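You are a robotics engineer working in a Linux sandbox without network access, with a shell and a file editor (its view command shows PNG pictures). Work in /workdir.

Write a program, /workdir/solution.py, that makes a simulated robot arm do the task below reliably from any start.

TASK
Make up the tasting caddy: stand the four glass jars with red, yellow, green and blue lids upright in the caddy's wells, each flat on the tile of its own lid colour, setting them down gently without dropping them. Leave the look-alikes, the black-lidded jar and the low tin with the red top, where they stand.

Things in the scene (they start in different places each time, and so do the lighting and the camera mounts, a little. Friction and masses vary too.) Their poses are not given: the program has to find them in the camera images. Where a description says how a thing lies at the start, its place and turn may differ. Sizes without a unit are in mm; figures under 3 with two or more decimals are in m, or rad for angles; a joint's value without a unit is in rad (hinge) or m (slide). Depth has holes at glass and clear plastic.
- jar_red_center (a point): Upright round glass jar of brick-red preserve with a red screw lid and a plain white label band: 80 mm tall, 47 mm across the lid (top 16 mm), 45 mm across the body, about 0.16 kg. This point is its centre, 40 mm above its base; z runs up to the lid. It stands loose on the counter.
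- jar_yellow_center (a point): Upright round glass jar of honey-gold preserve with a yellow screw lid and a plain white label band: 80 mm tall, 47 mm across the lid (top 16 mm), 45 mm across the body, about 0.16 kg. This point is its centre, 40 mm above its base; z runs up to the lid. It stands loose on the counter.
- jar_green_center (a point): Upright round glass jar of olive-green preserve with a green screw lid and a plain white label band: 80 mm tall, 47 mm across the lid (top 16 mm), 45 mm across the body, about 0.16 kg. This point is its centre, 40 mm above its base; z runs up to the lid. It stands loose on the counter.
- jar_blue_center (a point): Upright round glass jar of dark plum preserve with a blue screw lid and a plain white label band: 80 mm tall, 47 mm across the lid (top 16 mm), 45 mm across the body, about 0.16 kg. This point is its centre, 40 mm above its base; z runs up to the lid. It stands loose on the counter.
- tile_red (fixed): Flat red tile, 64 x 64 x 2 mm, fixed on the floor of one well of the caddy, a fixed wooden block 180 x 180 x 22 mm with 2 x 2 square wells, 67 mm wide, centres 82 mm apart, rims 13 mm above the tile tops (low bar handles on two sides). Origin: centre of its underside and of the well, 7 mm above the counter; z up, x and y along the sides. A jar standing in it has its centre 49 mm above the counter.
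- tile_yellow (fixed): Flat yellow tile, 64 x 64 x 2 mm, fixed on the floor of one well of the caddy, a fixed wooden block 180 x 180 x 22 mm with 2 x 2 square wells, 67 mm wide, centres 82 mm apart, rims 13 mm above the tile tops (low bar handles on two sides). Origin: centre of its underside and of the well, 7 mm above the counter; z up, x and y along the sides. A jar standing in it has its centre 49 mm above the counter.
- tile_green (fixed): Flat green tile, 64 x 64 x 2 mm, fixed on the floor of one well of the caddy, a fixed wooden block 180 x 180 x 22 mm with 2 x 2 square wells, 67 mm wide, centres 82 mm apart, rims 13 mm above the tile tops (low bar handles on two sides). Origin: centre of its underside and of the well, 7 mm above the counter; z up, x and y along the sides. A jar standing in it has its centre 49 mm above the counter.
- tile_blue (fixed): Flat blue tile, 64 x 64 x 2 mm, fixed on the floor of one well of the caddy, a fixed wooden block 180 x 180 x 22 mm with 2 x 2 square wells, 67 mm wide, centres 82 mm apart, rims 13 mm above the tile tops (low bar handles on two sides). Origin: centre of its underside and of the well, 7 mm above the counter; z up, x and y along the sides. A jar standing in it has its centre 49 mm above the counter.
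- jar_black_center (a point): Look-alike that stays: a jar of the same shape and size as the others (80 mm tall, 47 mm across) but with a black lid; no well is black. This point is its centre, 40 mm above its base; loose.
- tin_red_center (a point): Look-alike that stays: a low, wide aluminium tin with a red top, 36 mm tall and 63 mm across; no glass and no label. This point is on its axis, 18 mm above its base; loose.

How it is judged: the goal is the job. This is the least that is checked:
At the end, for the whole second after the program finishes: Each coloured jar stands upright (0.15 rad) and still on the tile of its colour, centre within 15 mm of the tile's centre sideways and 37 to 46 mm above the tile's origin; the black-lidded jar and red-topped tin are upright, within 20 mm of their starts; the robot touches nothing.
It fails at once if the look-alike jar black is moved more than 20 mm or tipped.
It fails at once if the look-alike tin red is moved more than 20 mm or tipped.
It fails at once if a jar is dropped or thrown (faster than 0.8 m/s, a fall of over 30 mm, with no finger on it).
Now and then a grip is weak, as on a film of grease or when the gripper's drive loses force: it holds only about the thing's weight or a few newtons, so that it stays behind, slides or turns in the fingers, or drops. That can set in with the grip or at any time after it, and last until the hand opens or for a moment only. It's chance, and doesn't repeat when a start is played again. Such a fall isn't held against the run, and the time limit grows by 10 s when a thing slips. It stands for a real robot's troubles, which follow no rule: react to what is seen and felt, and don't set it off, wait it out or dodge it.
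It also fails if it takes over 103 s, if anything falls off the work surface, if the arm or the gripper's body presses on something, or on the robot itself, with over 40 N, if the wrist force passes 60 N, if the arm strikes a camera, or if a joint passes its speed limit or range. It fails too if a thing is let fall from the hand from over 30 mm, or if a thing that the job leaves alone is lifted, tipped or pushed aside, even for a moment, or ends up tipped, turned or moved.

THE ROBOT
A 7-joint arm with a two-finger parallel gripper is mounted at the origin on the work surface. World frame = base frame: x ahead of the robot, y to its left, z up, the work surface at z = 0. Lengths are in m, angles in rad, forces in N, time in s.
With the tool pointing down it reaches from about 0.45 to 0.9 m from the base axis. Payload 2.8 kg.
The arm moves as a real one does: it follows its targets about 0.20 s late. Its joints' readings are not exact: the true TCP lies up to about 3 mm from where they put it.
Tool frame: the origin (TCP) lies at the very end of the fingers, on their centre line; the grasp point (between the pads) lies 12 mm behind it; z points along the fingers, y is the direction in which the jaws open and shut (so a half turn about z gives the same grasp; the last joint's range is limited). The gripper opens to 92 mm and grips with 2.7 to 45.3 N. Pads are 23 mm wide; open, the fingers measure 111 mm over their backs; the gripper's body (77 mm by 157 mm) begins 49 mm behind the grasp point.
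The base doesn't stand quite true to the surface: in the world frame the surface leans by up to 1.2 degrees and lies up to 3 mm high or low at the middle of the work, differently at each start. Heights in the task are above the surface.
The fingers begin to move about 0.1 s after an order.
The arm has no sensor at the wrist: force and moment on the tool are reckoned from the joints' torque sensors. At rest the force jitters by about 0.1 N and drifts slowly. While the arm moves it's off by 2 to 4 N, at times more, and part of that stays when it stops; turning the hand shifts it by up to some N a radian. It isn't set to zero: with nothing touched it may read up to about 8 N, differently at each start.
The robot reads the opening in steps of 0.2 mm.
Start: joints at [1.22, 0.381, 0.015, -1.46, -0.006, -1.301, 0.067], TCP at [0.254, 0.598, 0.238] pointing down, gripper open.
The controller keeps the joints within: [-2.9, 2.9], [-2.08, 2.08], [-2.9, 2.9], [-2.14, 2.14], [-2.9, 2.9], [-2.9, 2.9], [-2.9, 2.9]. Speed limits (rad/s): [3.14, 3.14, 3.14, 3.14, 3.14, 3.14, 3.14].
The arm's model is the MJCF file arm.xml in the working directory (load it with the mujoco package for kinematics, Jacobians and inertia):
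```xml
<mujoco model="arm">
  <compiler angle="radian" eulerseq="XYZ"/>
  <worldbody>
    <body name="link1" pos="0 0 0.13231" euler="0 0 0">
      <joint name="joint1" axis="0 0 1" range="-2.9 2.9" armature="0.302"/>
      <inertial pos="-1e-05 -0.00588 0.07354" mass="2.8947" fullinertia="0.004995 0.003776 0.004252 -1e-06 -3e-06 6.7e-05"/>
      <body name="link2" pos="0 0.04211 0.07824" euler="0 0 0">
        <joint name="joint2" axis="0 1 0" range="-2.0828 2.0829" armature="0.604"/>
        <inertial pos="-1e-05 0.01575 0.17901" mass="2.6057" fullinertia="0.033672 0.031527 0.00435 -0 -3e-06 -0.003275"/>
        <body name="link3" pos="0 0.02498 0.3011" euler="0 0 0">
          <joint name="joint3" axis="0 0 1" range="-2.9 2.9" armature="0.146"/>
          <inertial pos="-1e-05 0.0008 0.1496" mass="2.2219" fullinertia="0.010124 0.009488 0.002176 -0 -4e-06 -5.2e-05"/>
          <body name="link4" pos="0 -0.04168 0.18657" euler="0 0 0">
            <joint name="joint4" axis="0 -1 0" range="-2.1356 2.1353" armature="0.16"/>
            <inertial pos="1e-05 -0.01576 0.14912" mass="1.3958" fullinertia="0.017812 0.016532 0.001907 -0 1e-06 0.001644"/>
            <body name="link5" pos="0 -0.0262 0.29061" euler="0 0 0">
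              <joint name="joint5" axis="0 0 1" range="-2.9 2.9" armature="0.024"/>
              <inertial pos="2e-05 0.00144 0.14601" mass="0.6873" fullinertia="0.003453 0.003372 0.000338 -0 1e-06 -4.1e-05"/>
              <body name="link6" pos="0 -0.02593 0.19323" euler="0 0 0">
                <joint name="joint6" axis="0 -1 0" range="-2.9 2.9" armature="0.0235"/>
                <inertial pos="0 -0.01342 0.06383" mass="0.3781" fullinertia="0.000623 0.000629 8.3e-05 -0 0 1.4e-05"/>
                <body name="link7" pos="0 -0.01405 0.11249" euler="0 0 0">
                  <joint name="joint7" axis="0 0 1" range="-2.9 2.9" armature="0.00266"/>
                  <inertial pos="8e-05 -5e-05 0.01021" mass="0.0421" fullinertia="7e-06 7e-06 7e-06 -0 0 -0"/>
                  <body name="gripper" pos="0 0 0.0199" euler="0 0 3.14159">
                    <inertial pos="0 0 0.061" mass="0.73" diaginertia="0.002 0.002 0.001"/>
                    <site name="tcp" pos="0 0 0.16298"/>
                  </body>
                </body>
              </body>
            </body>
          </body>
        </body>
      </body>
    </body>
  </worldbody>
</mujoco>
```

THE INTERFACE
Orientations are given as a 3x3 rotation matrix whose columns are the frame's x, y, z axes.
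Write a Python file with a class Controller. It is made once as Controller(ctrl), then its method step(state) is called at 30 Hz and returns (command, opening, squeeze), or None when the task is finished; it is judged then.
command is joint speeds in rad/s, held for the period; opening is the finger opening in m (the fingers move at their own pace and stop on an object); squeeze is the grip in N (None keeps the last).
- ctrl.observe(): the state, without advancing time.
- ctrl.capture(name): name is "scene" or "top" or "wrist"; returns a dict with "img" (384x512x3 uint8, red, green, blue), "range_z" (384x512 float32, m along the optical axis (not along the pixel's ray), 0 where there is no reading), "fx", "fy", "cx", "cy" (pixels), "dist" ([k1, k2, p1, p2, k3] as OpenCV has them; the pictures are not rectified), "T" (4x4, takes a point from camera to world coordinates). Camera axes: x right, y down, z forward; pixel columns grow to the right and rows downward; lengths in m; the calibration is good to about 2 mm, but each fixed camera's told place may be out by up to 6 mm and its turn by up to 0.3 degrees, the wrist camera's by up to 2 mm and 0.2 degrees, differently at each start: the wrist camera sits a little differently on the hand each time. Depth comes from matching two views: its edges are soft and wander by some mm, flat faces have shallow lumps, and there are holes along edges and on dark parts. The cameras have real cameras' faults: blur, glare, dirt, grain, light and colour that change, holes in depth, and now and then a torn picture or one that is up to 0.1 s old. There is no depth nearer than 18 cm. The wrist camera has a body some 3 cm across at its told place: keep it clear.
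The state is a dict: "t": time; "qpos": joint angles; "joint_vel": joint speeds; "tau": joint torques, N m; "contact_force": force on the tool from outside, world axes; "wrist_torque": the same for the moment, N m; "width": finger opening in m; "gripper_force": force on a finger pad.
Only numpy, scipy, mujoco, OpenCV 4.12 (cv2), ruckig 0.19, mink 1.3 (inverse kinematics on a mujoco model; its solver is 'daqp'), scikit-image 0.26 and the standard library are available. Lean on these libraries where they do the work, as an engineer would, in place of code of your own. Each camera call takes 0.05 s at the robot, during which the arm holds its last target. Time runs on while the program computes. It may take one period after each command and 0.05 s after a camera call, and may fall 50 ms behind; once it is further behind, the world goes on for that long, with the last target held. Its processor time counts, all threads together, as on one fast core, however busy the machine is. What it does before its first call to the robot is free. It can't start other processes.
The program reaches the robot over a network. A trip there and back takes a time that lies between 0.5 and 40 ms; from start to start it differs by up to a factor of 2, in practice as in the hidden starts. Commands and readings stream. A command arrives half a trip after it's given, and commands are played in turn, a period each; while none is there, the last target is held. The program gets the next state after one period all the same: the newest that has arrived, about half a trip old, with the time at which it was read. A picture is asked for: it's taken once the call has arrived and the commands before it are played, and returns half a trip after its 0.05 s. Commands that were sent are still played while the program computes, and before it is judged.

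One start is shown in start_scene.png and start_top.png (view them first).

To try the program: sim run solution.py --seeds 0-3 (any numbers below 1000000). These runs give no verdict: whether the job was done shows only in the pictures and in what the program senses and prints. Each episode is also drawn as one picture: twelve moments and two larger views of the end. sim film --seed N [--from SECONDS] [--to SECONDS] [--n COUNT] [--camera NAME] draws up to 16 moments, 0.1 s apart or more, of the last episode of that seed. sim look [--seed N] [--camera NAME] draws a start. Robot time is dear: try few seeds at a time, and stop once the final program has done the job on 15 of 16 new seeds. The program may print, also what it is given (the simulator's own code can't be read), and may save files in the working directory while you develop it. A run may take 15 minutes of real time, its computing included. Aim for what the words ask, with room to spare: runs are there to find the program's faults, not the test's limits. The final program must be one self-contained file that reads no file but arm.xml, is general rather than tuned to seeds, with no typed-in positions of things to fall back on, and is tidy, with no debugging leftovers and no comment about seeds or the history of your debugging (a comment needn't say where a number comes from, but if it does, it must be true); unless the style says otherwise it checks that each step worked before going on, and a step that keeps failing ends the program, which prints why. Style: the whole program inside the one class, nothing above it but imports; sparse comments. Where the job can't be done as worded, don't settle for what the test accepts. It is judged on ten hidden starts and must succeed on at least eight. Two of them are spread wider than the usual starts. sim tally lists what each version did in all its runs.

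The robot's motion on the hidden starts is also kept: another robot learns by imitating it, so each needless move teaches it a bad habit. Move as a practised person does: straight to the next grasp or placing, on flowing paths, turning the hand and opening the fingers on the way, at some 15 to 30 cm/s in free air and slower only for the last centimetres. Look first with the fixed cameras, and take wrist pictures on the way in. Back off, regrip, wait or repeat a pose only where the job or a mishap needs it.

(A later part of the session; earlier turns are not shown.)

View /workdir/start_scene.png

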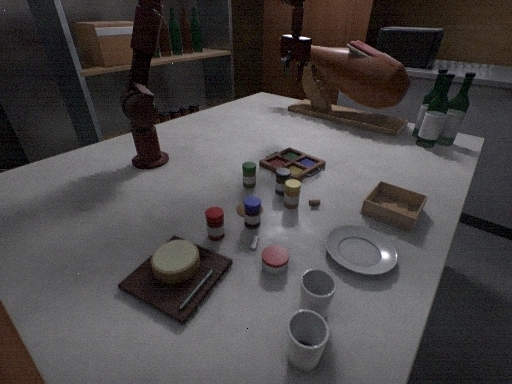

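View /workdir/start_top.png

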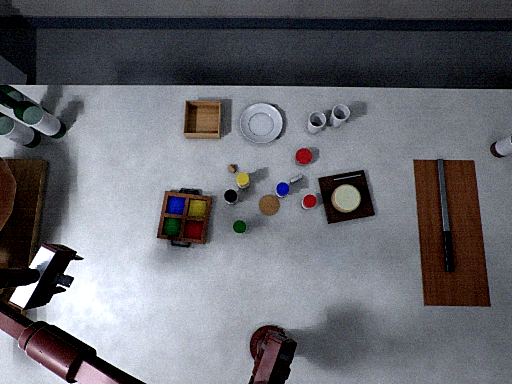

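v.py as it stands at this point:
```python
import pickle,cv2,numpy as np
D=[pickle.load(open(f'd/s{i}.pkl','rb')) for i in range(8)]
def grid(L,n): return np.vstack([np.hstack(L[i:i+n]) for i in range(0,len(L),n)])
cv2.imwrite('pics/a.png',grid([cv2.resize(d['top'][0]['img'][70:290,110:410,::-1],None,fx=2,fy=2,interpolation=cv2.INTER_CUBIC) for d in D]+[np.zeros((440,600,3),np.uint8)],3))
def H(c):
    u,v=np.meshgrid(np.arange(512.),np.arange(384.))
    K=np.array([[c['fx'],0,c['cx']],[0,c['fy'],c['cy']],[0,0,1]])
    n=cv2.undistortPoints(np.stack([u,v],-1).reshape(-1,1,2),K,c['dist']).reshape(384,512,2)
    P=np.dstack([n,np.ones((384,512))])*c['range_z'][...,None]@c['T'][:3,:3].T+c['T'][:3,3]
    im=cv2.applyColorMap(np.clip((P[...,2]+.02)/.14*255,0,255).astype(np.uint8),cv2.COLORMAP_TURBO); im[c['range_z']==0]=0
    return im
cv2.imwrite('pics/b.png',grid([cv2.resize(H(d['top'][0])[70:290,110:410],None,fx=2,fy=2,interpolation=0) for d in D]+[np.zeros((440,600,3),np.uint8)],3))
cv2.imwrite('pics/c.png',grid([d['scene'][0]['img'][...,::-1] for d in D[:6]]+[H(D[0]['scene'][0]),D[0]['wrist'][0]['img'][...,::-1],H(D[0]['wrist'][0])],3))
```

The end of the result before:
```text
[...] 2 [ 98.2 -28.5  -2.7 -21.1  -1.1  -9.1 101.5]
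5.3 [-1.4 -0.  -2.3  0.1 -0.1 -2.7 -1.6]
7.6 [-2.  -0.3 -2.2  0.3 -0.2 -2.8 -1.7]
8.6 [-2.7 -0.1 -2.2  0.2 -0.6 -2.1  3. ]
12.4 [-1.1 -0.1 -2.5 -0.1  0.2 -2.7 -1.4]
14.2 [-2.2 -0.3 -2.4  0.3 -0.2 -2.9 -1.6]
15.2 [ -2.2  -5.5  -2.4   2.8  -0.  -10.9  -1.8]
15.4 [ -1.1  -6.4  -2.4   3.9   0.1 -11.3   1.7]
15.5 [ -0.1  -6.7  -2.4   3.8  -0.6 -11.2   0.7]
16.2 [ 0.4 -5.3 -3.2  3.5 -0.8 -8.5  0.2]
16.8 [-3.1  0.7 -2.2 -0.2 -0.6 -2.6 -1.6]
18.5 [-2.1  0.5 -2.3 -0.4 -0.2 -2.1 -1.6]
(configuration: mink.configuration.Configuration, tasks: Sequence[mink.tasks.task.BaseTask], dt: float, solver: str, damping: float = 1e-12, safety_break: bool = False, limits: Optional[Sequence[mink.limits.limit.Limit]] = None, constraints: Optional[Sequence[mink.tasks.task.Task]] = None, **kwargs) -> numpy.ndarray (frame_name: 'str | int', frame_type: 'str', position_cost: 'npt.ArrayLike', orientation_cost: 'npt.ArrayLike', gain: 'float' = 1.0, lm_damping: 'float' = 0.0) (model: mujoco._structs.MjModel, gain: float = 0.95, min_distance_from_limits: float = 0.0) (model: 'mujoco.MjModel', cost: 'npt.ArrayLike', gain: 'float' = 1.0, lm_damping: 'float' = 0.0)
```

```bash
cd /workdir; rm d/probe.pkl; cat > solution.py <<'E'
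import itertools
from collections import deque
from functools import cache
from types import SimpleNamespace

import cv2
import mink
import mujoco
import numpy as np
from scipy import ndimage
from scipy.interpolate import BSpline
from scipy.optimize import least_squares, linear_sum_assignment
from scipy.spatial.transform import Rotation


class Controller:
    """Stands each coloured jar on its tile.

    Poses are 4x4 matrices in the counter frame: the base frame levelled on the counter.
    Actions are generators that yield once per control period.
    """

    DT = 1 / 30
    COLOURS = ("red", "yellow", "green", "blue")
    START_JOINTS = np.array([1.22, 0.381, 0.015, -1.46, -0.006, -1.301, 0.067])
    UP = np.array([0.0, 0.0, 1.0])

    LID_RADIUS, BODY_RADIUS, HALF_HEIGHT = 0.0235, 0.0225, 0.040
    TILE_HALF, TILE_TOP, WELL_HALF, RIM_TOP = 0.032, 0.009, 0.0335, 0.022
    WELLS = 0.041 * np.array([[1, 1, 0], [-1, 1, 0], [-1, -1, 0], [1, -1, 0]])

    SHOULDER_HEIGHT, WRIST_TO_TCP, MIN_REACH, MAX_REACH = 0.2106, 0.2954, 0.482, 0.94
    OPENING, SQUEEZE, PAD_OFFSET = 0.072, 30.0, 0.012
    SPEED, ACCELERATION, TURN_RADIUS, JOINT_SPEED = 0.28, 0.7, 0.25, 2.0

    MAP_ORIGIN, MAP_SHAPE, CELL = np.array([0.1, -0.7]), (225, 350), 0.004
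    MAX_TRIES = 5

    class Astray(Exception):
        """A jar is not where it should be; args are its colour and the reason."""

    class GiveUp(Exception):
        pass

    def __init__(self, ctrl):
        cv2.setNumThreads(1)
        self.ctrl = ctrl
        model = mujoco.MjModel.from_xml_path("arm.xml")
        self.arm, self.trial, self.sensed = (mink.Configuration(model) for _ in range(3))
        self.tool_task = mink.FrameTask("tcp", "site", position_cost=1.0, orientation_cost=0.3)
        self.posture_task = mink.PostureTask(model, cost=[0, 0, 0.02, 0, 0, 0, 0], gain=0.1)
        self.posture_task.set_target(self.START_JOINTS)
        self.limits = [mink.ConfigurationLimit(model, min_distance_from_limits=0.02)]
        self.spline = BSpline(np.r_[0, 0, 0, np.linspace(0, 1, 6), 1, 1, 1], np.eye(8), 3)
        self.grid = np.stack(np.indices(self.MAP_SHAPE), -1) * self.CELL + self.MAP_ORIGIN
        self.hand_points, self.jar_points = self.outlines()

        self.rays, self.levels, self.jars = {}, {}, {}
        self.mount = None
        # The wrist camera tells how far the map lies off for the arm; the arm eases into that.
        self.shift, self.eased_shift, self.registered = np.zeros(3), np.zeros(3), False
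        self.opening = self.OPENING
        self.velocity = np.zeros(3)
        self.forces = deque(maxlen=14)
        self.job = self.run()

    def step(self, state):
        self.state = state
        self.sensed.update(state["qpos"])
        self.forces.append(state["contact_force"][2])
        try:
            next(self.job)
        except StopIteration:
            return None
        except self.GiveUp as reason:
            print(f"Giving up: {reason}")
            return None
        self.eased_shift += np.clip(0.3 * (self.shift - self.eased_shift), -0.002, 0.002)
        before = self.arm.q
        self.solve(self.arm, self.target)
        speeds = (self.arm.q - before) / self.DT
        speeds /= max(1.0, np.abs(speeds).max() / self.JOINT_SPEED)
        self.arm.update(before + speeds * self.DT)
        return speeds, self.opening, self.SQUEEZE

    # The job

    def run(self):
        # The readings have some play about the targets the arm starts with.
        reading = self.state["qpos"]
        self.arm.update(np.clip(self.START_JOINTS, reading - 0.004, reading + 0.004))
        self.survey()
        self.target = self.levels["top"] @ self.tcp(self.arm)
        todo = self.choose_order()
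        tries = dict.fromkeys(self.COLOURS, 0)
        self.unchecked = None
        while True:
            try:
                while todo:
                    grip = yield from self.pick(todo[0])
                    yield from self.place(todo[0], grip)
                    todo.pop(0)
                yield from self.finish()
                print("All four jars stand on their tiles.")
                return
            except self.Astray as mishap:
                colour, reason = mishap.args
            print(f"{self.state['t']:.1f} s: the {colour} jar {reason}")
            tries[colour] += 1
            if tries[colour] >= self.MAX_TRIES:
                raise self.GiveUp(f"the {colour} jar went wrong {self.MAX_TRIES} times")
            yield from self.find(colour)
            todo = [c for c in todo if c != colour]
            if not self.seated(colour):
                todo.insert(0, colour)

    def pick(self, colour):
        """Reaches for a jar and grips it; returns the tool's pose in the jar's frame."""
        jar = self.jars[colour]
        grasp = self.choose_grasp(colour)
        upright = jar[2, 2] > 0.995
        confirmed, looks, next_look = not upright, 0, 0.0
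        self.opening = self.OPENING
        route = self.route(self.target, grasp, self.obstacles(self.jars), descent=0.06)
        for left in self.glide(route, 0.05, hold=lambda: 0.0 if confirmed else 0.035):
            self.check_release()
            if not confirmed and self.state["t"] >= next_look and self.lid_in_view(jar, left):
                confirmed = self.sight_jar(colour)
                looks, next_look = looks + 1, self.state["t"] + 0.2
                if not confirmed and looks == 5:
                    raise self.Astray(colour, "is not where it was seen")
            if left < 0.04 and self.push() > 9:
                yield from self.relax()
                raise self.Astray(colour, "could not be reached: the hand met something")
        yield from self.until(lambda: self.distance(grasp) < 0.005, 0.6)
        for self.opening in np.arange(self.OPENING, 0.04, -0.004):
            yield
        self.opening = 0.025
        yield from self.until(lambda: self.state["gripper_force"] > 0.7 * self.SQUEEZE, 0.5)
        if not self.holding() or self.state["width"] > 0.052:
            raise self.Astray(colour, "was not gripped")
        return np.linalg.inv(jar) @ grasp

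    def place(self, colour, grip):
        others = self.obstacles(self.jars, without=colour)
        goal = self.choose_release(colour, self.target, grip, others)
        if goal is None:
            raise self.Astray(colour, "cannot be set down as it is held")
        route = self.route(self.target, goal, others, descent=0.05, grip=grip)
        sighted, looks, next_look = False, 0, 0.0
        for left in self.glide(route, 0.025, beyond=0.008):
            if not self.holding():
                self.jars[colour] = self.tool() @ np.linalg.inv(grip)
                raise self.Astray(colour, "slipped from the fingers")
            if not sighted and looks < 3 and left < 0.08 and self.state["t"] >= next_look:
                sighted = self.sight_caddy(colour, grip)
                looks, next_look = looks + 1, self.state["t"] + 0.15
            if left < 0.05 and self.push() > (2.8 if left < 0.002 else 6.0):
                break
        else:
            yield from self.until(lambda: self.push() > 2.8, 0.2)
        self.jars[colour] = self.seat(colour)
        self.opening = self.OPENING
        yield from self.relax()
        yield from self.until(lambda: self.state["width"] > 0.054, 1.0)
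        self.unchecked = colour

    def check_release(self):
        """Looks at the jar last let go of, once the rising hand has it in view."""
        colour = self.unchecked
        if colour is None or self.tool()[2, 3] < self.TILE_TOP + 2 * self.HALF_HEIGHT - 0.012:
            return
        self.unchecked = None
        for _ in range(2):
            error = self.fit_lid(self.look("wrist"), colour, self.seat(colour))
            if error is not None and np.linalg.norm(error) < 0.010:
                return
        raise self.Astray(colour, "was not seen on its tile")

    def finish(self):
        clear = self.target.copy()
        clear[2, 3] = max(clear[2, 3], 0.16)
        for _ in self.glide(self.line(self.target, clear)):
            self.check_release()
        doubtful = self.COLOURS
        for name in ("scene", "wrist", "top"):
            view = self.look(name)
            doubtful = [c for c in doubtful if not self.lid_on_seat(view, c)]
            if not doubtful:
                return
        raise self.Astray(doubtful[0], "was not seen on its tile at the end")

    def find(self, colour):
        """Lets go, and looks for a jar until it is seen at rest."""
        self.opening = self.OPENING
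        self.unchecked = None
        yield from self.brake()
        yield from self.until(lambda: self.state["width"] > 0.065, 0.6)
        last = None
        for _ in range(12):
            jar = self.fit_jar(self.look("wrist"), colour)
            if jar is not None and last is not None and np.abs(jar - last)[:3, 3].max() < 0.003:
                self.jars[colour] = jar
                return
            last = jar
            for name in ("scene", "top"):
                if jar is None:
                    jar = self.fit_jar(self.look(name), colour)
            if jar is not None:
                self.jars[colour] = jar
            if last is None:
                yield from self.hover(self.jars[colour][:2, 3])
            yield from self.until(lambda: False, 0.2)
        raise self.GiveUp(f"the {colour} jar cannot be found at rest")

    def hover(self, spot):
        radius = np.linalg.norm(spot)
        goal = self.pose([*spot * np.clip(radius, 0.45, 0.8) / radius, 0.18],
                         spin=np.arctan2(self.target[0, 1], -self.target[1, 1])) @ np.diag([1, -1, -1, 1])
        if self.distance(goal) > 0.02:
            yield from self.glide(self.route(self.target, goal, self.obstacles(self.jars), descent=0.0))

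    def seat(self, colour):
        well = self.caddy @ np.r_[self.WELLS[self.well_of[colour]], 1]
        return self.pose([*well[:2], self.TILE_TOP + self.HALF_HEIGHT])

    def seated(self, colour):
        jar = self.jars[colour]
        error = (jar - self.seat(colour))[:3, 3]
        return jar[2, 2] > 0.995 and np.linalg.norm(error[:2]) < 0.010 and abs(error[2]) < 0.006

    # Feeling

    def tool(self):
        return self.pose(-self.shift) @ self.levels["top"] @ self.tcp(self.sensed)

    def distance(self, pose):
        return np.linalg.norm((self.tool() - pose)[:3, 3])

    def holding(self):
        return self.state["width"] > 0.038

    def push(self):
        """Recent rise of the upward force on the tool."""
        return self.forces[-1] - np.median(list(self.forces)[:10])

    # Moving

    def solve(self, configuration, pose, iterations=2):
        in_base = np.linalg.inv(self.levels["top"]) @ self.pose(self.eased_shift) @ pose
        self.tool_task.set_target(mink.SE3.from_matrix(in_base))
        for _ in range(iterations):
            change = mink.solve_ik(configuration, [self.tool_task, self.posture_task], 1.0, "daqp",
                                   damping=1e-5, limits=self.limits)
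            configuration.integrate_inplace(change, 1.0)

    def glide(self, route, end_speed=0.15, beyond=0.0, hold=lambda: 0.0):
        """Leads the target along a route and `beyond` it downwards, yielding the distance left.

        While hold() is positive, the target stops that far short of the end.
        """
        u = np.linspace(0, 1, 200)
        points, turned = self.spline(u) @ route.controls, self.turned(u)
        steps = np.diff(np.c_[points, turned * np.linalg.norm(route.turn) * self.TURN_RADIUS], axis=0)
        lengths = np.linalg.norm(steps, axis=1) + 1e-9
        along = np.r_[0, np.cumsum(lengths)]
        bend = np.linalg.norm(np.diff(steps / lengths[:, None], axis=0), axis=1) / lengths[1:]
        limit = np.minimum(self.SPEED, np.sqrt(self.ACCELERATION / np.r_[1, bend + 1e-9, 1]))
        limit = np.minimum(limit, end_speed + 4 * np.maximum(along[-1] - along - 0.003, 0))
        for i in range(len(lengths) - 1, -1, -1):
            limit[i] = min(limit[i], np.sqrt(limit[i + 1] ** 2 + 2 * self.ACCELERATION * lengths[i]))

        start, end, done, speed = self.target, along[-1] + beyond, 0.0, 0.0
        while done < end - 1e-6 or hold():
            room = max(end - hold() - done, 0.0)
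            speed = min(speed + self.ACCELERATION * self.DT, np.interp(done, along, limit),
                        np.sqrt(2 * self.ACCELERATION * room), room / self.DT)
            done += speed * self.DT
            at = np.interp(done, along, u)
            pose = self.pose(self.spline(at) @ route.controls - max(done - along[-1], 0) * self.UP)
            pose[:3, :3] = Rotation.from_rotvec(self.turned(at) * route.turn).as_matrix() @ start[:3, :3]
            self.velocity, self.target = (pose - self.target)[:3, 3] / self.DT, pose
            yield along[-1] - done
        self.velocity = np.zeros(3)

    def brake(self):
        while np.linalg.norm(self.velocity) > 0.02:
            self.velocity = 0.6 * self.velocity
            self.target = self.pose(self.velocity * self.DT) @ self.target
            yield

    def relax(self):
        """Takes back the lead that the target has on the arm, so that it stops pressing."""
        self.velocity = np.zeros(3)
        lead = max(self.tool()[2, 3] - self.target[2, 3], 0.0)
        for _ in range(2):
            self.target = self.pose(lead / 2 * self.UP) @ self.target
            yield

    def until(self, condition, timeout):
        deadline = self.state["t"] + timeout
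        while not condition() and self.state["t"] < deadline:
            yield

    # Planning

    def choose_order(self):
        """The order with the least travel, lifts over other jars included."""
        @cache
        def carry(colour, placed):
            jars = {c: self.seat(c) if c in placed else self.jars[c] for c in self.COLOURS if c != colour}
            start, end = self.jars[colour][:3, 3], self.seat(colour)[:3, 3]
            gaps = self.segment_distance(np.array([j[:3, 3] for j in jars.values()]), start, end)
            return 0.15 * np.clip((0.08 - gaps) / 0.05, 0, 1).sum()

        def cost(order):
            starts = [self.target] + [self.seat(c) for c in order]
            return sum(carry(c, frozenset(order[:i])) + np.linalg.norm((starts[i] - self.jars[c])[:3, 3])
                       for i, c in enumerate(order))

        return list(min(itertools.permutations(self.COLOURS), key=cost))

    def choose_grasp(self, colour):
        """The roomiest grasp with little turning from which the jar can also be set down."""
        jar = self.jars[colour]
        lean = np.arccos(np.clip(jar[2, 2], -1, 1))
        if lean < 0.1:
            spins, pitches = np.radians(np.arange(0, 360, 10)), np.radians([0, -12, 12, -24, 24])
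            options = itertools.product(spins, pitches)
        else:
            # The jaws stay level; hand and jar share the turn that brings the jar upright.
            pitches = [p for p in np.radians([0, 15, 30, 45, 55]) if -0.1 < lean - p < 1.0]
            options = [(0, -p) for p in pitches] + [(np.pi, p) for p in pitches]
            if lean < 0.5:
                options += [(spin, 0) for spin in np.radians(np.arange(10, 360, 20))]
        grips, penalties = [], []
        for spin, pitch in options:
            height = np.interp(abs(pitch), [0.4, 0.75], [0.024, 0.005])
            grips.append(self.pose(height * self.UP, spin, pitch) @ np.diag([1, -1, -1, 1])
                         @ self.pose(self.PAD_OFFSET * self.UP))
            penalties.append(6 * abs(pitch))
        others = self.obstacles(self.jars, without=colour)
        for grasp in self.ranked(jar @ np.array(grips), self.target, others, np.array(penalties)):
            if self.choose_release(colour, grasp, np.linalg.inv(jar) @ grasp, others) is not None:
                return grasp
        raise self.GiveUp(f"no clear grasp of the {colour} jar is within reach")

    def choose_release(self, colour, grasp, grip, obstacles):
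        seat = self.seat(colour)
        held = grasp @ np.linalg.inv(grip)
        spins = np.arctan2(-held[0, 1], held[1, 1]) + np.radians(np.arange(0, 360, 10))
        poses = np.array([self.pose(seat[:3, 3], spin) @ grip for spin in spins])
        return next((p for p in self.ranked(poses, grasp, obstacles)[:8] if self.reachable(grasp, p)), None)

    def ranked(self, poses, start, obstacles, penalties=0.0):
        """The tool poses that are clear of obstacles and within reach, best first."""
        points = np.einsum("nij,pj->npi", poses[:, :3, :3], self.hand_points) + poses[:, None, :3, 3]
        cells = self.cells(points)
        room = sum((points[..., 2] > heights[cells] + 0.002).all(1) for heights in obstacles)
        turn = Rotation.from_matrix(poses[:, :3, :3] @ start[:3, :3].T).magnitude()
        wrist = poses[:, :3, 3] - self.WRIST_TO_TCP * poses[:, :3, 2] - self.SHOULDER_HEIGHT * self.UP
        reach = np.linalg.norm(wrist, axis=1)
        twist = np.abs(np.angle((1j * poses[:, 0, 1] - poses[:, 1, 1]) / (wrist[:, 0] + 1j * wrist[:, 1])))
        cost = turn + 1.2 * np.maximum(twist - 1.5, 0) + np.array([0, 9, 4, 1.5, 0.5, 0])[room] + penalties
        usable = (room > 0) & (twist < 2.7) & (reach > self.MIN_REACH + 0.006) & (reach < self.MAX_REACH)
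        return [poses[i] for i in np.argsort(cost) if usable[i]]

    def reachable(self, *poses):
        """Whether the arm gets through these poses with its wrist away from limits and singularity."""
        self.trial.update(self.arm.q)
        for start, goal in itertools.pairwise((self.target, *poses)):
            turn = self.turn(start, goal)
            count = int(np.linalg.norm(turn) / 0.4 + np.linalg.norm((goal - start)[:3, 3]) / 0.2) + 1
            for share in np.arange(1, count + 1) / count:
                pose = start + share * (goal - start)
                pose[:3, :3] = Rotation.from_rotvec(share * turn).as_matrix() @ start[:3, :3]
                self.solve(self.trial, pose, 3 if share == 1 else 1)
                if not -2.1 < self.trial.q[5] < -0.25 or np.abs(self.trial.q).max() > 2.8:
                    return False
            if np.abs(self.tool_task.compute_error(self.trial)).max() > 0.002:
                return False
        return True

    def line(self, start, goal):
        return SimpleNamespace(controls=np.linspace(start[:3, 3], goal[:3, 3], 8), turn=self.turn(start, goal))

    def route(self, start, goal, obstacles, descent, grip=None):
        """The shortest clear arch that leaves and arrives vertically."""
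        u = np.linspace(0, 1, 60)
        basis, turned, turn = self.spline(u), self.turned(u), self.turn(start, goal)
        body = self.hand_points
        if grip is not None:
            body = np.r_[body, self.transform(np.linalg.inv(grip), self.jar_points)]
        body = body @ (Rotation.from_rotvec(turned[:, None] * turn).as_matrix() @ start[:3, :3]).swapaxes(1, 2)
        swing = 0.05 * np.linalg.norm(turn)
        a, b = start[:3, 3], goal[:3, 3]
        span = b[:2] - a[:2]
        length = np.linalg.norm(span) + 1e-9
        lead = min(1 / 3, 0.1 / length)
        shares = np.array([0, 0, 0, lead, 1 - lead, 1, 1, 1])

        rise, fall = np.mgrid[0:0.24:0.012, descent:0.24:0.012].reshape(2, -1, 1)
        z = (a[2] + rise * [0, 0.5, 1, 1, 1, 1, 1, 1]) * (1 - shares) \
            + (b[2] + fall * [1, 1, 1, 1, 1, 1, 0.5, 0]) * shares
        heights = np.einsum("nk,uk->nu", z, basis)
        best = None
        for bulge in (0, -0.03, 0.03, -0.06, 0.06, -0.09, 0.09):
            xy = a[:2] + shares[:, None] * span
            xy[3:5] += bulge * np.array([-span[1], span[0]]) / max(length, 0.25)
            track = basis @ xy
            away = np.minimum(np.linalg.norm(track - a[:2], axis=1) + swing * turned,
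                              np.linalg.norm(track - b[:2], axis=1) + swing * (1 - turned))
            cells = self.cells(track[:, None] + body[..., :2])
            ground = np.where(away[:, None] < 0.03, obstacles[2][cells], obstacles[4][cells])
            floor = (ground - body[..., 2]).max(1) + np.minimum(0.5 * away, 0.025)
            wrist = self.hand_axis(body) * self.WRIST_TO_TCP
            inside = self.MIN_REACH ** 2 - ((track + wrist[:, :2]) ** 2).sum(1)
            folded = np.sqrt(np.maximum(inside, 0)) + self.SHOULDER_HEIGHT - wrist[:, 2]
            floor = np.where(inside > 0, np.maximum(floor, folded), floor)
            lack = np.where(away < 0.004, 0, floor - heights).max(1)
            cost = np.hypot(np.linalg.norm(np.diff(track, axis=0), axis=1), np.diff(heights)).sum(1)
            cost += 100 * lack + 0.3 * heights.mean(1)
            if best is None or cost.min() < best.cost:
                best = SimpleNamespace(controls=np.c_[xy, z[cost.argmin()]], turn=turn, cost=cost.min())
        return best

    def hand_axis(self, body):
        axis = body[:, :len(self.hand_points) - 8].mean(1)
        return axis / np.linalg.norm(axis, axis=1, keepdims=True)

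    def obstacles(self, jars, without=None):
        """Height maps of clutter and jars, grown sideways by ever wider margins."""
        heights = self.clutter
        for colour, jar in jars.items():
            if colour != without:
                heights = np.maximum(heights, self.footprint(jar))
        return [cv2.dilate(heights, self.disc(margin).astype(np.uint8))
                for margin in (0.001, 0.005, 0.009, 0.015, 0.022)]

    def footprint(self, jar):
        reach = self.HALF_HEIGHT * jar[:2, 2]
        covered = self.segment_distance(self.grid, jar[:2, 3] - reach, jar[:2, 3] + reach) < self.LID_RADIUS + 0.001
        return covered * np.float32(self.transform(jar, self.jar_points)[:, 2].max())

    def outlines(self):
        """Points on the open hand and on a jar, for clearance checks."""
        gap = self.OPENING / 2
        fingers = [(x, side * (gap + y), z) for x in (-0.0115, 0, 0.0115) for side in (-1, 1)
                   for y, z in ((0, 0), (0.0095, 0), (0.011, -0.025), (0.014, -0.05))]
        palm = itertools.product((-0.0385, 0, 0.0385), np.linspace(-0.0785, 0.0785, 7), (-0.061,))
        sides = itertools.product((-0.0385, 0.0385), np.linspace(-0.0785, 0.0785, 5), (-0.1, -0.14))
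        camera = itertools.product((0.055, 0.09), (-0.02, 0.02), (-0.125, -0.16))
        jar = [(self.LID_RADIUS * np.cos(t), self.LID_RADIUS * np.sin(t), z)
               for t in np.radians(np.arange(0, 360, 30)) for z in (-self.HALF_HEIGHT, 0, self.HALF_HEIGHT)]
        return np.array([*fingers, *palm, *sides, *camera]), np.array(jar)

    # Seeing

    def look(self, name, frames=1):
        """Takes a picture and puts it, white-balanced, in the counter frame."""
        shots = [self.ctrl.capture(name) for _ in range(frames)]
        shot = shots[0]
        view = SimpleNamespace(image=shot["img"], dist=np.asarray(shot["dist"], float), tool=None,
                               K=np.array([[shot["fx"], 0, shot["cx"]], [0, shot["fy"], shot["cy"]], [0, 0, 1]]))
        depth = shot["range_z"]
        if frames == 3:
            view.image, depth = (self.middle(*(s[key] for s in shots)) for key in ("img", "range_z"))
        stride = 3 if name == "wrist" else 1
        if name not in self.rays:
            pixels = np.stack(np.indices(depth.shape, np.float32)[::-1], -1)[::stride, ::stride]
            rays = cv2.undistortPoints(pixels.reshape(-1, 1, 2), view.K, view.dist)[:, 0]
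            self.rays[name] = np.c_[rays, np.ones(len(rays), np.float32)]
        depth = depth[::stride, ::stride].ravel()
        points = self.transform(shot["T"], self.rays[name] * depth[:, None])
        keep = (depth > 0) & (np.abs(points[:, 2] - 0.13) < 0.17) \
            & (points[:, :2] > self.grid[0, 0]).all(1) & (points[:, :2] < self.grid[-1, -1]).all(1)
        points, pixels = points[keep], view.image[::stride, ::stride].reshape(-1, 3)[keep]

        if name == "wrist":
            level = self.pose(-self.shift) @ self.levels["top"]
            if self.mount is None:
                self.mount = np.linalg.inv(shot["T"]) @ self.tcp(self.sensed)
            view.tool = level @ shot["T"] @ self.mount
        else:
            if name not in self.levels:
                self.levels[name] = self.fit_counter(points[::20])
            level = self.levels[name]
        view.T, view.points = level @ shot["T"], self.transform(level, points)
        view.counter = np.abs(view.points[:, 2]) < (0.005 if self.registered or name != "wrist" else 0.015)
        white = pixels[view.counter] if view.counter.sum() > 300 else view.image[::4, ::4].reshape(-1, 3)
        view.white = np.maximum(np.percentile(white[::5], 70, axis=0), 10).astype(np.float32)
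        view.colours = pixels / view.white
        return view

    def fit_counter(self, points):
        design, inliers = np.c_[points[:, :2], np.ones(len(points))], np.abs(points[:, 2]) < 0.03
        for tolerance in (0.012, 0.007, 0.005, 0.004):
            plane = np.linalg.lstsq(design[inliers], points[inliers, 2], rcond=None)[0]
            inliers = np.abs(design @ plane - points[:, 2]) < tolerance
        counter = self.pose(plane[2] * self.UP)
        counter[:3, :3] = Rotation.from_rotvec([plane[1], -plane[0], 0]).as_matrix()
        return np.linalg.inv(counter)

    def sample(self, view, points):
        """The picture's colours at an array of points, and which of them lie in the picture."""
        x, y, z = np.moveaxis(self.transform(np.linalg.inv(view.T), points).astype(np.float32), -1, 0)
        x, y = x / np.maximum(z, 0.01), y / np.maximum(z, 0.01)
        k1, k2, p1, p2, k3 = view.dist
        r2 = np.minimum(x * x + y * y, 1.5)
        radial = 1 + r2 * (k1 + r2 * (k2 + r2 * k3)) + 2 * (p1 * y + p2 * x)
        column = np.float32(view.K[0, 0] * (x * radial + p2 * r2) + view.K[0, 2])
        row = np.float32(view.K[1, 1] * (y * radial + p1 * r2) + view.K[1, 2])
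        inside = (row > 1) & (row < view.image.shape[0] - 2) & (column > 1) & (column < view.image.shape[1] - 2)
        colours = cv2.remap(view.image, column, row, cv2.INTER_LINEAR, borderMode=cv2.BORDER_REPLICATE)
        return colours / view.white, inside

    @staticmethod
    def likeness(colours, name):
        """How much colours resemble a lid colour, from 0 to about 1."""
        r, g, b = np.moveaxis(colours, -1, 0)
        brightest = np.maximum(np.maximum(r, g), b)
        if name == "black":
            return np.maximum(1 - brightest, 0)
        if name == "red":
            excess = r - np.maximum(g, b) - np.maximum(g - b, 0)
        elif name == "yellow":
            excess = np.minimum(r, g) - b - 0.7 * np.abs(r - g)
        elif name == "green":
            excess = 1.5 * (g - np.maximum(r, b))
        else:
            excess = b - np.maximum(r, g)
        return np.maximum(excess, 0) / (brightest + 0.15)

    def survey(self):
        """Finds the jars, the caddy and the clutter with the fixed cameras."""
        self.caddy = None
        for name in ("top", "scene", "top", "scene"):
            view = self.look(name, frames=3)
            if name == "top":
                top = view
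            self.jars = self.spot_jars(view) | self.jars
            if self.caddy is None:
                self.spot_caddy(view)
            missing = [f"{c} jar" for c in self.COLOURS if c not in self.jars] + ["caddy"] * (self.caddy is None)
            if not missing:
                break
        else:
            raise self.GiveUp("cannot see the " + ", ".join(missing))

        points = top.points[top.points[:, 2] > 0.009]
        points = points[~self.on_arm(points)]
        for jar in self.jars.values():
            points = points[~self.behind_jar(top, points, jar, margin=0.009)]
        heights = np.zeros(self.MAP_SHAPE, np.float32)
        np.maximum.at(heights, self.cells(points), points[:, 2])
        self.clutter = cv2.medianBlur(cv2.morphologyEx(heights, cv2.MORPH_CLOSE, np.ones((3, 3))), 3)
        if "black" in self.jars:
            self.clutter = np.maximum(self.clutter, self.footprint(self.jars.pop("black")))
        self.look("wrist")

    def flatten(self, view, height):
        return self.sample(view, np.dstack([self.grid, np.full(self.MAP_SHAPE, height)]))[0]

    def spot_jars(self, view):
        """Jars by their lids: discs of colour that the depth puts at a jar's height."""
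        lid_height = 2 * self.HALF_HEIGHT - 0.005
        colours = self.flatten(view, lid_height)
        eye, points = view.T[:3, 3], view.points
        cells = self.cells(eye + (points - eye) * (lid_height - eye[2]) / (points[:, 2:] - eye[2]))
        tall = np.full(self.MAP_SHAPE, 0.6, np.float32)
        tall[cells] = np.abs(points[:, 2] - lid_height) < 0.02
        inner, outer = self.disc(0.019), self.disc(0.04)
        ring = outer - np.pad(self.disc(0.032), 2)
        tall = cv2.filter2D(tall, -1, inner / inner.sum())
        tall *= np.abs(np.linalg.norm(self.grid, axis=-1) - 0.62) < 0.3
        jars = {}
        for colour in (*self.COLOURS, "black"):
            like = self.likeness(colours, colour)
            contrast = cv2.filter2D(like, -1, inner / inner.sum()) - cv2.filter2D(like, -1, ring / ring.sum())
            score = contrast * np.clip((tall - 0.4) / 0.3, 0, 1)
            peak = np.unravel_index(score.argmax(), score.shape)
            if score[peak] > 0.08:
                near = np.linalg.norm(self.grid - self.grid[peak], axis=-1) < 0.02
                weights = np.maximum(contrast[near] - 0.7 * contrast[peak], 0)
                jars[colour] = self.pose([*np.average(self.grid[near], 0, weights), self.HALF_HEIGHT])
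        return jars

    def spot_caddy(self, view):
        """The caddy by its tiles: four patches, one of each colour, on the corners of a square."""
        colours = self.flatten(view, self.TILE_TOP + 0.003)
        patch = self.disc(0.03)
        maps = np.sqrt(np.abs([cv2.filter2D(self.likeness(colours, c), -1, patch / patch.sum())
                               for c in self.COLOURS]))
        nearby = np.prod([ndimage.maximum_filter(m, 29) for m in maps], 0)
        centres = self.grid[nearby >= 0.7 * nearby.max()]
        spins = np.radians(np.arange(0, 90, 3))
        wells = np.array([self.transform(self.pose([0, 0, 0], spin), self.WELLS)[:, :2] for spin in spins])
        seen = maps[(slice(None), *self.cells(centres[:, None, None] + wells))]
        fit = seen.max(0).sum(-1) + seen.max(-1).sum(0)
        centre, spin = np.unravel_index(fit.argmax(), fit.shape)
        pairs = linear_sum_assignment(seen[:, centre, spin], maximize=True)
        if seen[:, centre, spin][pairs].min() < 0.25:
            return
        self.well_of = dict(zip(self.COLOURS, pairs[1]))
        self.caddy = self.pose([*centres[centre], 0], spins[spin])
        error = self.fit_caddy(view, self.jars.values())
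        if error is not None:
            self.caddy = self.pose([*centres[centre] + error[:2], 0], spins[spin] + error[2])

    def lid_in_view(self, jar, left):
        if left < 0.04:
            return True
        tool = self.tool()
        view = SimpleNamespace(tool=tool, T=tool @ np.linalg.inv(self.mount))
        return left < 0.1 and self.behind_hand(view, self.lid_edge(view, jar)[0]).mean() < 0.2

    def sight_jar(self, colour):
        """Registers the map on the jar ahead; true once a picture bears out where it stands."""
        view = self.look("wrist")
        self.level_on_counter(view)
        error = self.fit_lid(view, colour, self.jars[colour])
        if error is None:
            return False
        if self.registered and np.linalg.norm(error) > 0.010:
            return False
        self.shift[:2] += error
        confirmed = np.linalg.norm(error) < 0.005
        self.registered |= confirmed
        return confirmed

    def sight_caddy(self, colour, grip):
        view = self.look("wrist")
        self.level_on_counter(view)
        error = self.fit_caddy(view, (self.jars | {colour: view.tool @ np.linalg.inv(grip)}).values())
        if error is None:
            return False
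        self.shift[:2] += error[:2]
        self.caddy = self.caddy @ self.pose([0, 0, 0], error[2])
        return np.linalg.norm(error[:2]) < 0.005

    def level_on_counter(self, view):
        bare = cv2.dilate(self.clutter, np.ones((9, 9)))[self.cells(view.points)] == 0
        heights = view.points[bare & (np.abs(view.points[:, 2]) < 0.02), 2]
        if len(heights) > 1500:
            error = np.median(heights)
            self.shift[2] += error
            view.T[2, 3] -= error
            view.tool[2, 3] -= error

    def lid_edge(self, view, jar):
        """Points and normals on the part of a lid's top edge that faces away from the camera."""
        angles = np.radians(np.arange(0, 360, 8))
        normals = np.c_[np.cos(angles), np.sin(angles), 0 * angles]
        points = jar[:3, 3] + self.HALF_HEIGHT * self.UP + self.LID_RADIUS * normals
        far = ((points - view.T[:3, 3]) * normals).sum(1) > -0.005
        return points[far], normals[far]

    def fit_lid(self, view, colour, jar):
        """How far an upright jar stands sideways from where it is expected, or None."""
        error = np.zeros(3)
        for span in (0.016, 0.008, 0.004):
            points, normals = self.lid_edge(view, self.pose(error) @ jar)
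            change = self.fit_edges(view, np.full(len(points), colour), points, normals, jar[:3, 3] + error, span)
            if change is None:
                return None
            error[:2] += change[:2]
        return error[:2]

    def fit_caddy(self, view, jars):
        """The caddy's error in x, y and turn, from the edges of its tiles, or None."""
        names, points, normals = [], [], []
        for colour, normal in itertools.product(self.COLOURS, np.r_[self.caddy.T[:2, :3], -self.caddy.T[:2, :3]]):
            well = self.seat(colour)[:3, 3] * [1, 1, 0]
            rim = well + self.WELL_HALF * normal + self.RIM_TOP * self.UP
            tile = well + self.TILE_HALF * normal + self.TILE_TOP * self.UP
            edge = min(rim, tile, key=lambda p: (p - view.T[:3, 3]) @ normal / (view.T[2, 3] - p[2]))
            for along in np.linspace(-0.024, 0.024, 7):
                names.append(colour)
                points.append(edge + along * np.array([-normal[1], normal[0], 0]))
                normals.append(normal)
        return self.fit_edges(view, np.array(names), np.array(points), np.array(normals),
                              self.caddy[:3, 3], 0.012, jars)

    def fit_edges(self, view, names, points, normals, pivot, span, jars=()):
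        """The x, y and turn that put outline points where their colours end, or None."""
        pitch = 0.0005
        offsets = np.arange(-span - 0.004, span + 0.0041, pitch)
        probes = points[:, None] + offsets[:, None] * normals[:, None]
        colours, visible = self.sample(view, probes)
        visible &= ~self.behind_hand(view, probes)
        for jar in jars:
            visible &= ~self.behind_jar(view, probes, jar, margin=0.003)
        like = np.zeros(visible.shape)
        for name in set(names):
            like[names == name] = self.likeness(colours[names == name], name)
        drop = np.maximum(-ndimage.gaussian_filter1d(like, 2, order=1, mode="nearest"), 0)
        drop *= ndimage.minimum_filter1d(visible, 5)
        drop /= np.maximum(drop.max(1, keepdims=True), 0.015)

        # Every point votes for shifts; those near the winner then refine it.
        rows = np.arange(len(points))
        shifts = np.mgrid[-span:span + 1e-6:0.001, -span:span + 1e-6:0.001].reshape(2, -1).T
        shifts = shifts[np.linalg.norm(shifts, axis=1) <= span]
        columns = np.rint((np.einsum("sk,pk->sp", shifts, normals[:, :2]) - offsets[0]) / pitch).astype(int)
        winner = columns[drop[rows, columns].sum(1).argmax()]
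        drop *= np.abs(offsets - offsets[winner, None]) < 0.0015 + 0.1 * span
        found = drop.max(1) > 0.6
        lever = 0.05
        design = np.c_[normals[:, :2], np.cross(points - pivot, normals)[:, 2] / lever][found]
        weight = design.T @ design + np.diag([0, 0, 2.0])
        if found.sum() < 0.5 * visible[rows, winner].sum() or np.linalg.eigvalsh(weight[:2, :2])[0] < 3.5:
            return None
        return np.linalg.solve(weight, design.T @ offsets[drop.argmax(1)][found]) / [1, 1, lever]

    def lid_on_seat(self, view, colour):
        offset = view.points - self.seat(colour)[:3, 3] - self.HALF_HEIGHT * self.UP
        there = (np.hypot(offset[:, 0], offset[:, 1]) < 0.02) & (np.abs(offset[:, 2]) < 0.008)
        return (self.likeness(view.colours[there], colour) > 0.08).sum() > 20

    def fit_jar(self, view, colour):
        """The pose of a jar that may stand, lean or lie, from depth that nothing else explains, or None."""
        points = view.points
        known = self.obstacles(self.jars, without=colour)[2 if view.tool is not None else 3]
        new = (points[:, 2] > known[self.cells(points)] + 0.012) & (points[:, 2] < 0.14)
        points, like = points[new], self.likeness(view.colours[new], colour)
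        local = self.transform(np.linalg.inv(self.tool()), points)
        if view.tool is None:
            free = (np.abs(local[:, :2]) > [0.05, 0.09]).any(1) | (local[:, 2] > 0.012)
            points, like = points[free], like[free]
        if (like > 0.12).sum() < 8:
            return None
        occupied = np.zeros(self.MAP_SHAPE, bool)
        occupied[self.cells(points)] = True
        labels = ndimage.label(ndimage.binary_dilation(occupied, iterations=2))[0][self.cells(points)]
        chosen = labels == np.bincount(labels, like * (like > 0.12)).argmax()
        if chosen.sum() < 60:
            return None
        points, like = (a[chosen][::chosen.sum() // 400 + 1] for a in (points, like))
        lid = like > 0.8 * np.percentile(like, 97)

        def misfit(x):
            local = self.transform(np.linalg.inv(self.pose(x[:3], x[3], x[4])), points)
            outside = np.c_[np.hypot(local[:, 0], local[:, 1]) - 0.023, np.abs(local[:, 2]) - self.HALF_HEIGHT]
            surface = np.linalg.norm(np.maximum(outside, 0), axis=1) + np.minimum(outside.max(1), 0)
            return np.r_[surface, 0.5 * np.minimum(local[lid, 2] - 0.022, 0)]

        points = points.astype(float)
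        top = np.percentile(points[:, 2], 95)
        middle = points.mean(0)
        heading = np.arctan2(*(points[lid].mean(0) - middle)[1::-1])
        starts = ([*points[lid].mean(0)[:2], top - self.HALF_HEIGHT, heading, 0.15],
                  [*middle[:2], top - self.BODY_RADIUS, heading, np.pi / 2])
        fit = min((least_squares(misfit, x, loss="cauchy", f_scale=0.002, x_scale=[1, 1, 1, 30, 30], max_nfev=30)
                   for x in starts), key=lambda f: f.cost)
        if np.median(np.abs(fit.fun[:len(points)])) > 0.003:
            return None
        centre, axis = fit.x[:3], self.pose(fit.x[:3], *fit.x[3:])[:3, 2]
        if axis[2] < 0.99:
            jar = self.pose(centre, np.arctan2(axis[1], axis[0]), np.arccos(axis[2]))
            ends = centre + np.array([[-1], [1]]) * self.HALF_HEIGHT * axis
            whole = self.sample(view, ends[None])[1].all() and not self.behind_hand(view, ends).any()
            return jar if whole else None
        jar = self.pose(centre + self.HALF_HEIGHT * (axis - self.UP))
        error = self.fit_lid(view, colour, jar) if view.tool is not None else np.zeros(2)
        return None if error is None else self.pose([*error, 0]) @ jar

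    def behind_hand(self, view, points):
        if view.tool is None:
            return np.zeros(points.shape[:-1], bool)
        eye, points = np.linalg.inv(self.mount)[:3, 3], self.transform(np.linalg.inv(view.tool), points)
        x, y, _ = np.moveaxis(eye + (points - eye) * eye[2] / (eye[2] - points[..., 2:]), -1, 0)
        y = np.abs(y) - self.state["width"] / 2
        return (x < -0.04) | ((y > -0.002) & (((x < 0.014) & (y < 0.022 - 0.9 * x)) | (x < -0.022)))

    def behind_jar(self, view, points, jar, margin):
        """Whether the lines of sight through the points pass a jar."""
        sight = points - view.T[:3, 3]
        sight = sight / np.linalg.norm(sight, axis=-1, keepdims=True)
        hidden = np.zeros(points.shape[:-1], bool)
        for along in np.linspace(-self.HALF_HEIGHT, self.HALF_HEIGHT, 5):
            ball = jar[:3, 3] + along * jar[:3, 2] - view.T[:3, 3]
            hidden |= ball @ ball - np.einsum("...k,k", sight, ball) ** 2 < (self.LID_RADIUS + margin) ** 2
        return hidden

    def on_arm(self, points):
        tool = self.tool()
        local = self.transform(np.linalg.inv(tool), points)
        return (np.abs(local[:, :2]) < 0.11).all(1) & (local[:, 2] < 0.1)

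    # Geometry

    def cells(self, points):
        return tuple(np.clip((points[..., k] - self.MAP_ORIGIN[k]) / self.CELL + 0.5, 0, self.MAP_SHAPE[k] - 1)
                     .astype(int) for k in (0, 1))

    def disc(self, radius):
        half = int(radius / self.CELL + 1e-6)
        return np.float32(np.hypot(*np.mgrid[-half:half + 1, -half:half + 1]) * self.CELL <= radius)

    @staticmethod
    def pose(position, spin=0.0, pitch=0.0):
        """A frame at a position, turned about z and then pitched about its own y."""
        cs, ss, cp, sp = np.cos(spin), np.sin(spin), np.cos(pitch), np.sin(pitch)
        x, y, z = position
        return np.array([[cs * cp, -ss, cs * sp, x], [ss * cp, cs, ss * sp, y], [-sp, 0, cp, z], [0, 0, 0, 1]])

    @staticmethod
    def tcp(configuration):
        return configuration.get_transform_frame_to_world("tcp", "site").as_matrix()

    @staticmethod
    def transform(pose, points):
        if not points.size:
            return points
        return cv2.transform(np.asarray(points, float).reshape(1, -1, 3), pose[:3]).reshape(points.shape)

    @staticmethod
    def turn(start, goal):
        return Rotation.from_matrix(goal[:3, :3] @ start[:3, :3].T).as_rotvec()

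    @staticmethod
    def turned(u):
        """The share of a route's turn that is done at its parameter u."""
        u = np.clip((u - 0.16) / 0.6, 0, 1)
        return u * u * (3 - 2 * u)

    @staticmethod
    def segment_distance(points, a, b):
        share = np.clip(np.einsum("...k,k", points - a, b - a) / ((b - a) @ (b - a) + 1e-12), 0, 1)
        return np.linalg.norm(points - a - share[..., None] * (b - a), axis=-1)

    @staticmethod
    def middle(a, b, c):
        return np.maximum(np.minimum(a, b), np.minimum(np.maximum(a, b), c))
E
cat > off.py <<'E'
import pickle,sys,time,numpy as np,cv2
from solution import Controller
np.set_printoptions(precision=3,suppress=True,linewidth=160)
class Fake:
    def __init__(s,D): s.D=D; s.i=0
    def capture(s,n): s.i+=1; return s.D[n][s.i%3]
ims=[]
for i in range(8):
    D=pickle.load(open(f'd/s{i}.pkl','rb')); C=Controller(Fake(D)); t=time.process_time(); C.step(D['st']); t1=time.process_time()-t
    t=time.process_time(); C.step(D['st']); t2=time.process_time()-t
    o=C.choose_order()
    t=time.process_time(); g=C.choose_grasp(o[0]); t3=time.process_time()-t
    t=time.process_time(); r=C.route(C.target,g,C.obstacles(C.jars),.06); t4=time.process_time()-t
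    print(i,np.array([t1,t2,t3,t4]),o,[round(np.hypot(*j[:2,3]),3) for j in C.jars.values()],[round(np.hypot(*C.seat(c)[:2,3]),3) for c in C.COLOURS])
    v=C.look('top',3); im=np.clip(C.flatten(v,.012)*170,0,255).astype(np.uint8)[...,::-1].copy()
    h=cv2.applyColorMap(np.clip(C.obstacles(C.jars)[0]*2500,0,255).astype(np.uint8),cv2.COLORMAP_TURBO)
    col=dict(red=(0,0,255),yellow=(0,255,255),green=(0,255,0),blue=(255,0,0))
    for c in col:
        for p in (C.jars[c],C.seat(c)):
            a,b=C.cells(p[:2,3])
            for k in (im,h): cv2.circle(k,(int(b),int(a)),3,(255,255,255),-1);cv2.circle(k,(int(b),int(a)),2,col[c],-1)
    h[C.cells(C.spline(np.linspace(0,1,300))@r.controls)]=255
    ims.append(np.hstack([im,h]))
    s=C.look('scene',3); J=C.spot_jars(s); print('   scene',{c:((J[c]-C.jars[c])[:2,3]*1e3).round().tolist() for c in col if c in J})
cv2.imwrite('pics/a.png',cv2.resize(np.vstack([np.hstack(ims[i:i+2]) for i in range(0,8,2)]),None,fx=1.35,fy=1.35))
E
python3 off.py
```

View /workdir/pics/a.png

```text
Still running in the background as job /tmp/bash_jobs.1000/86adb6e1683d (pid 8323).
```

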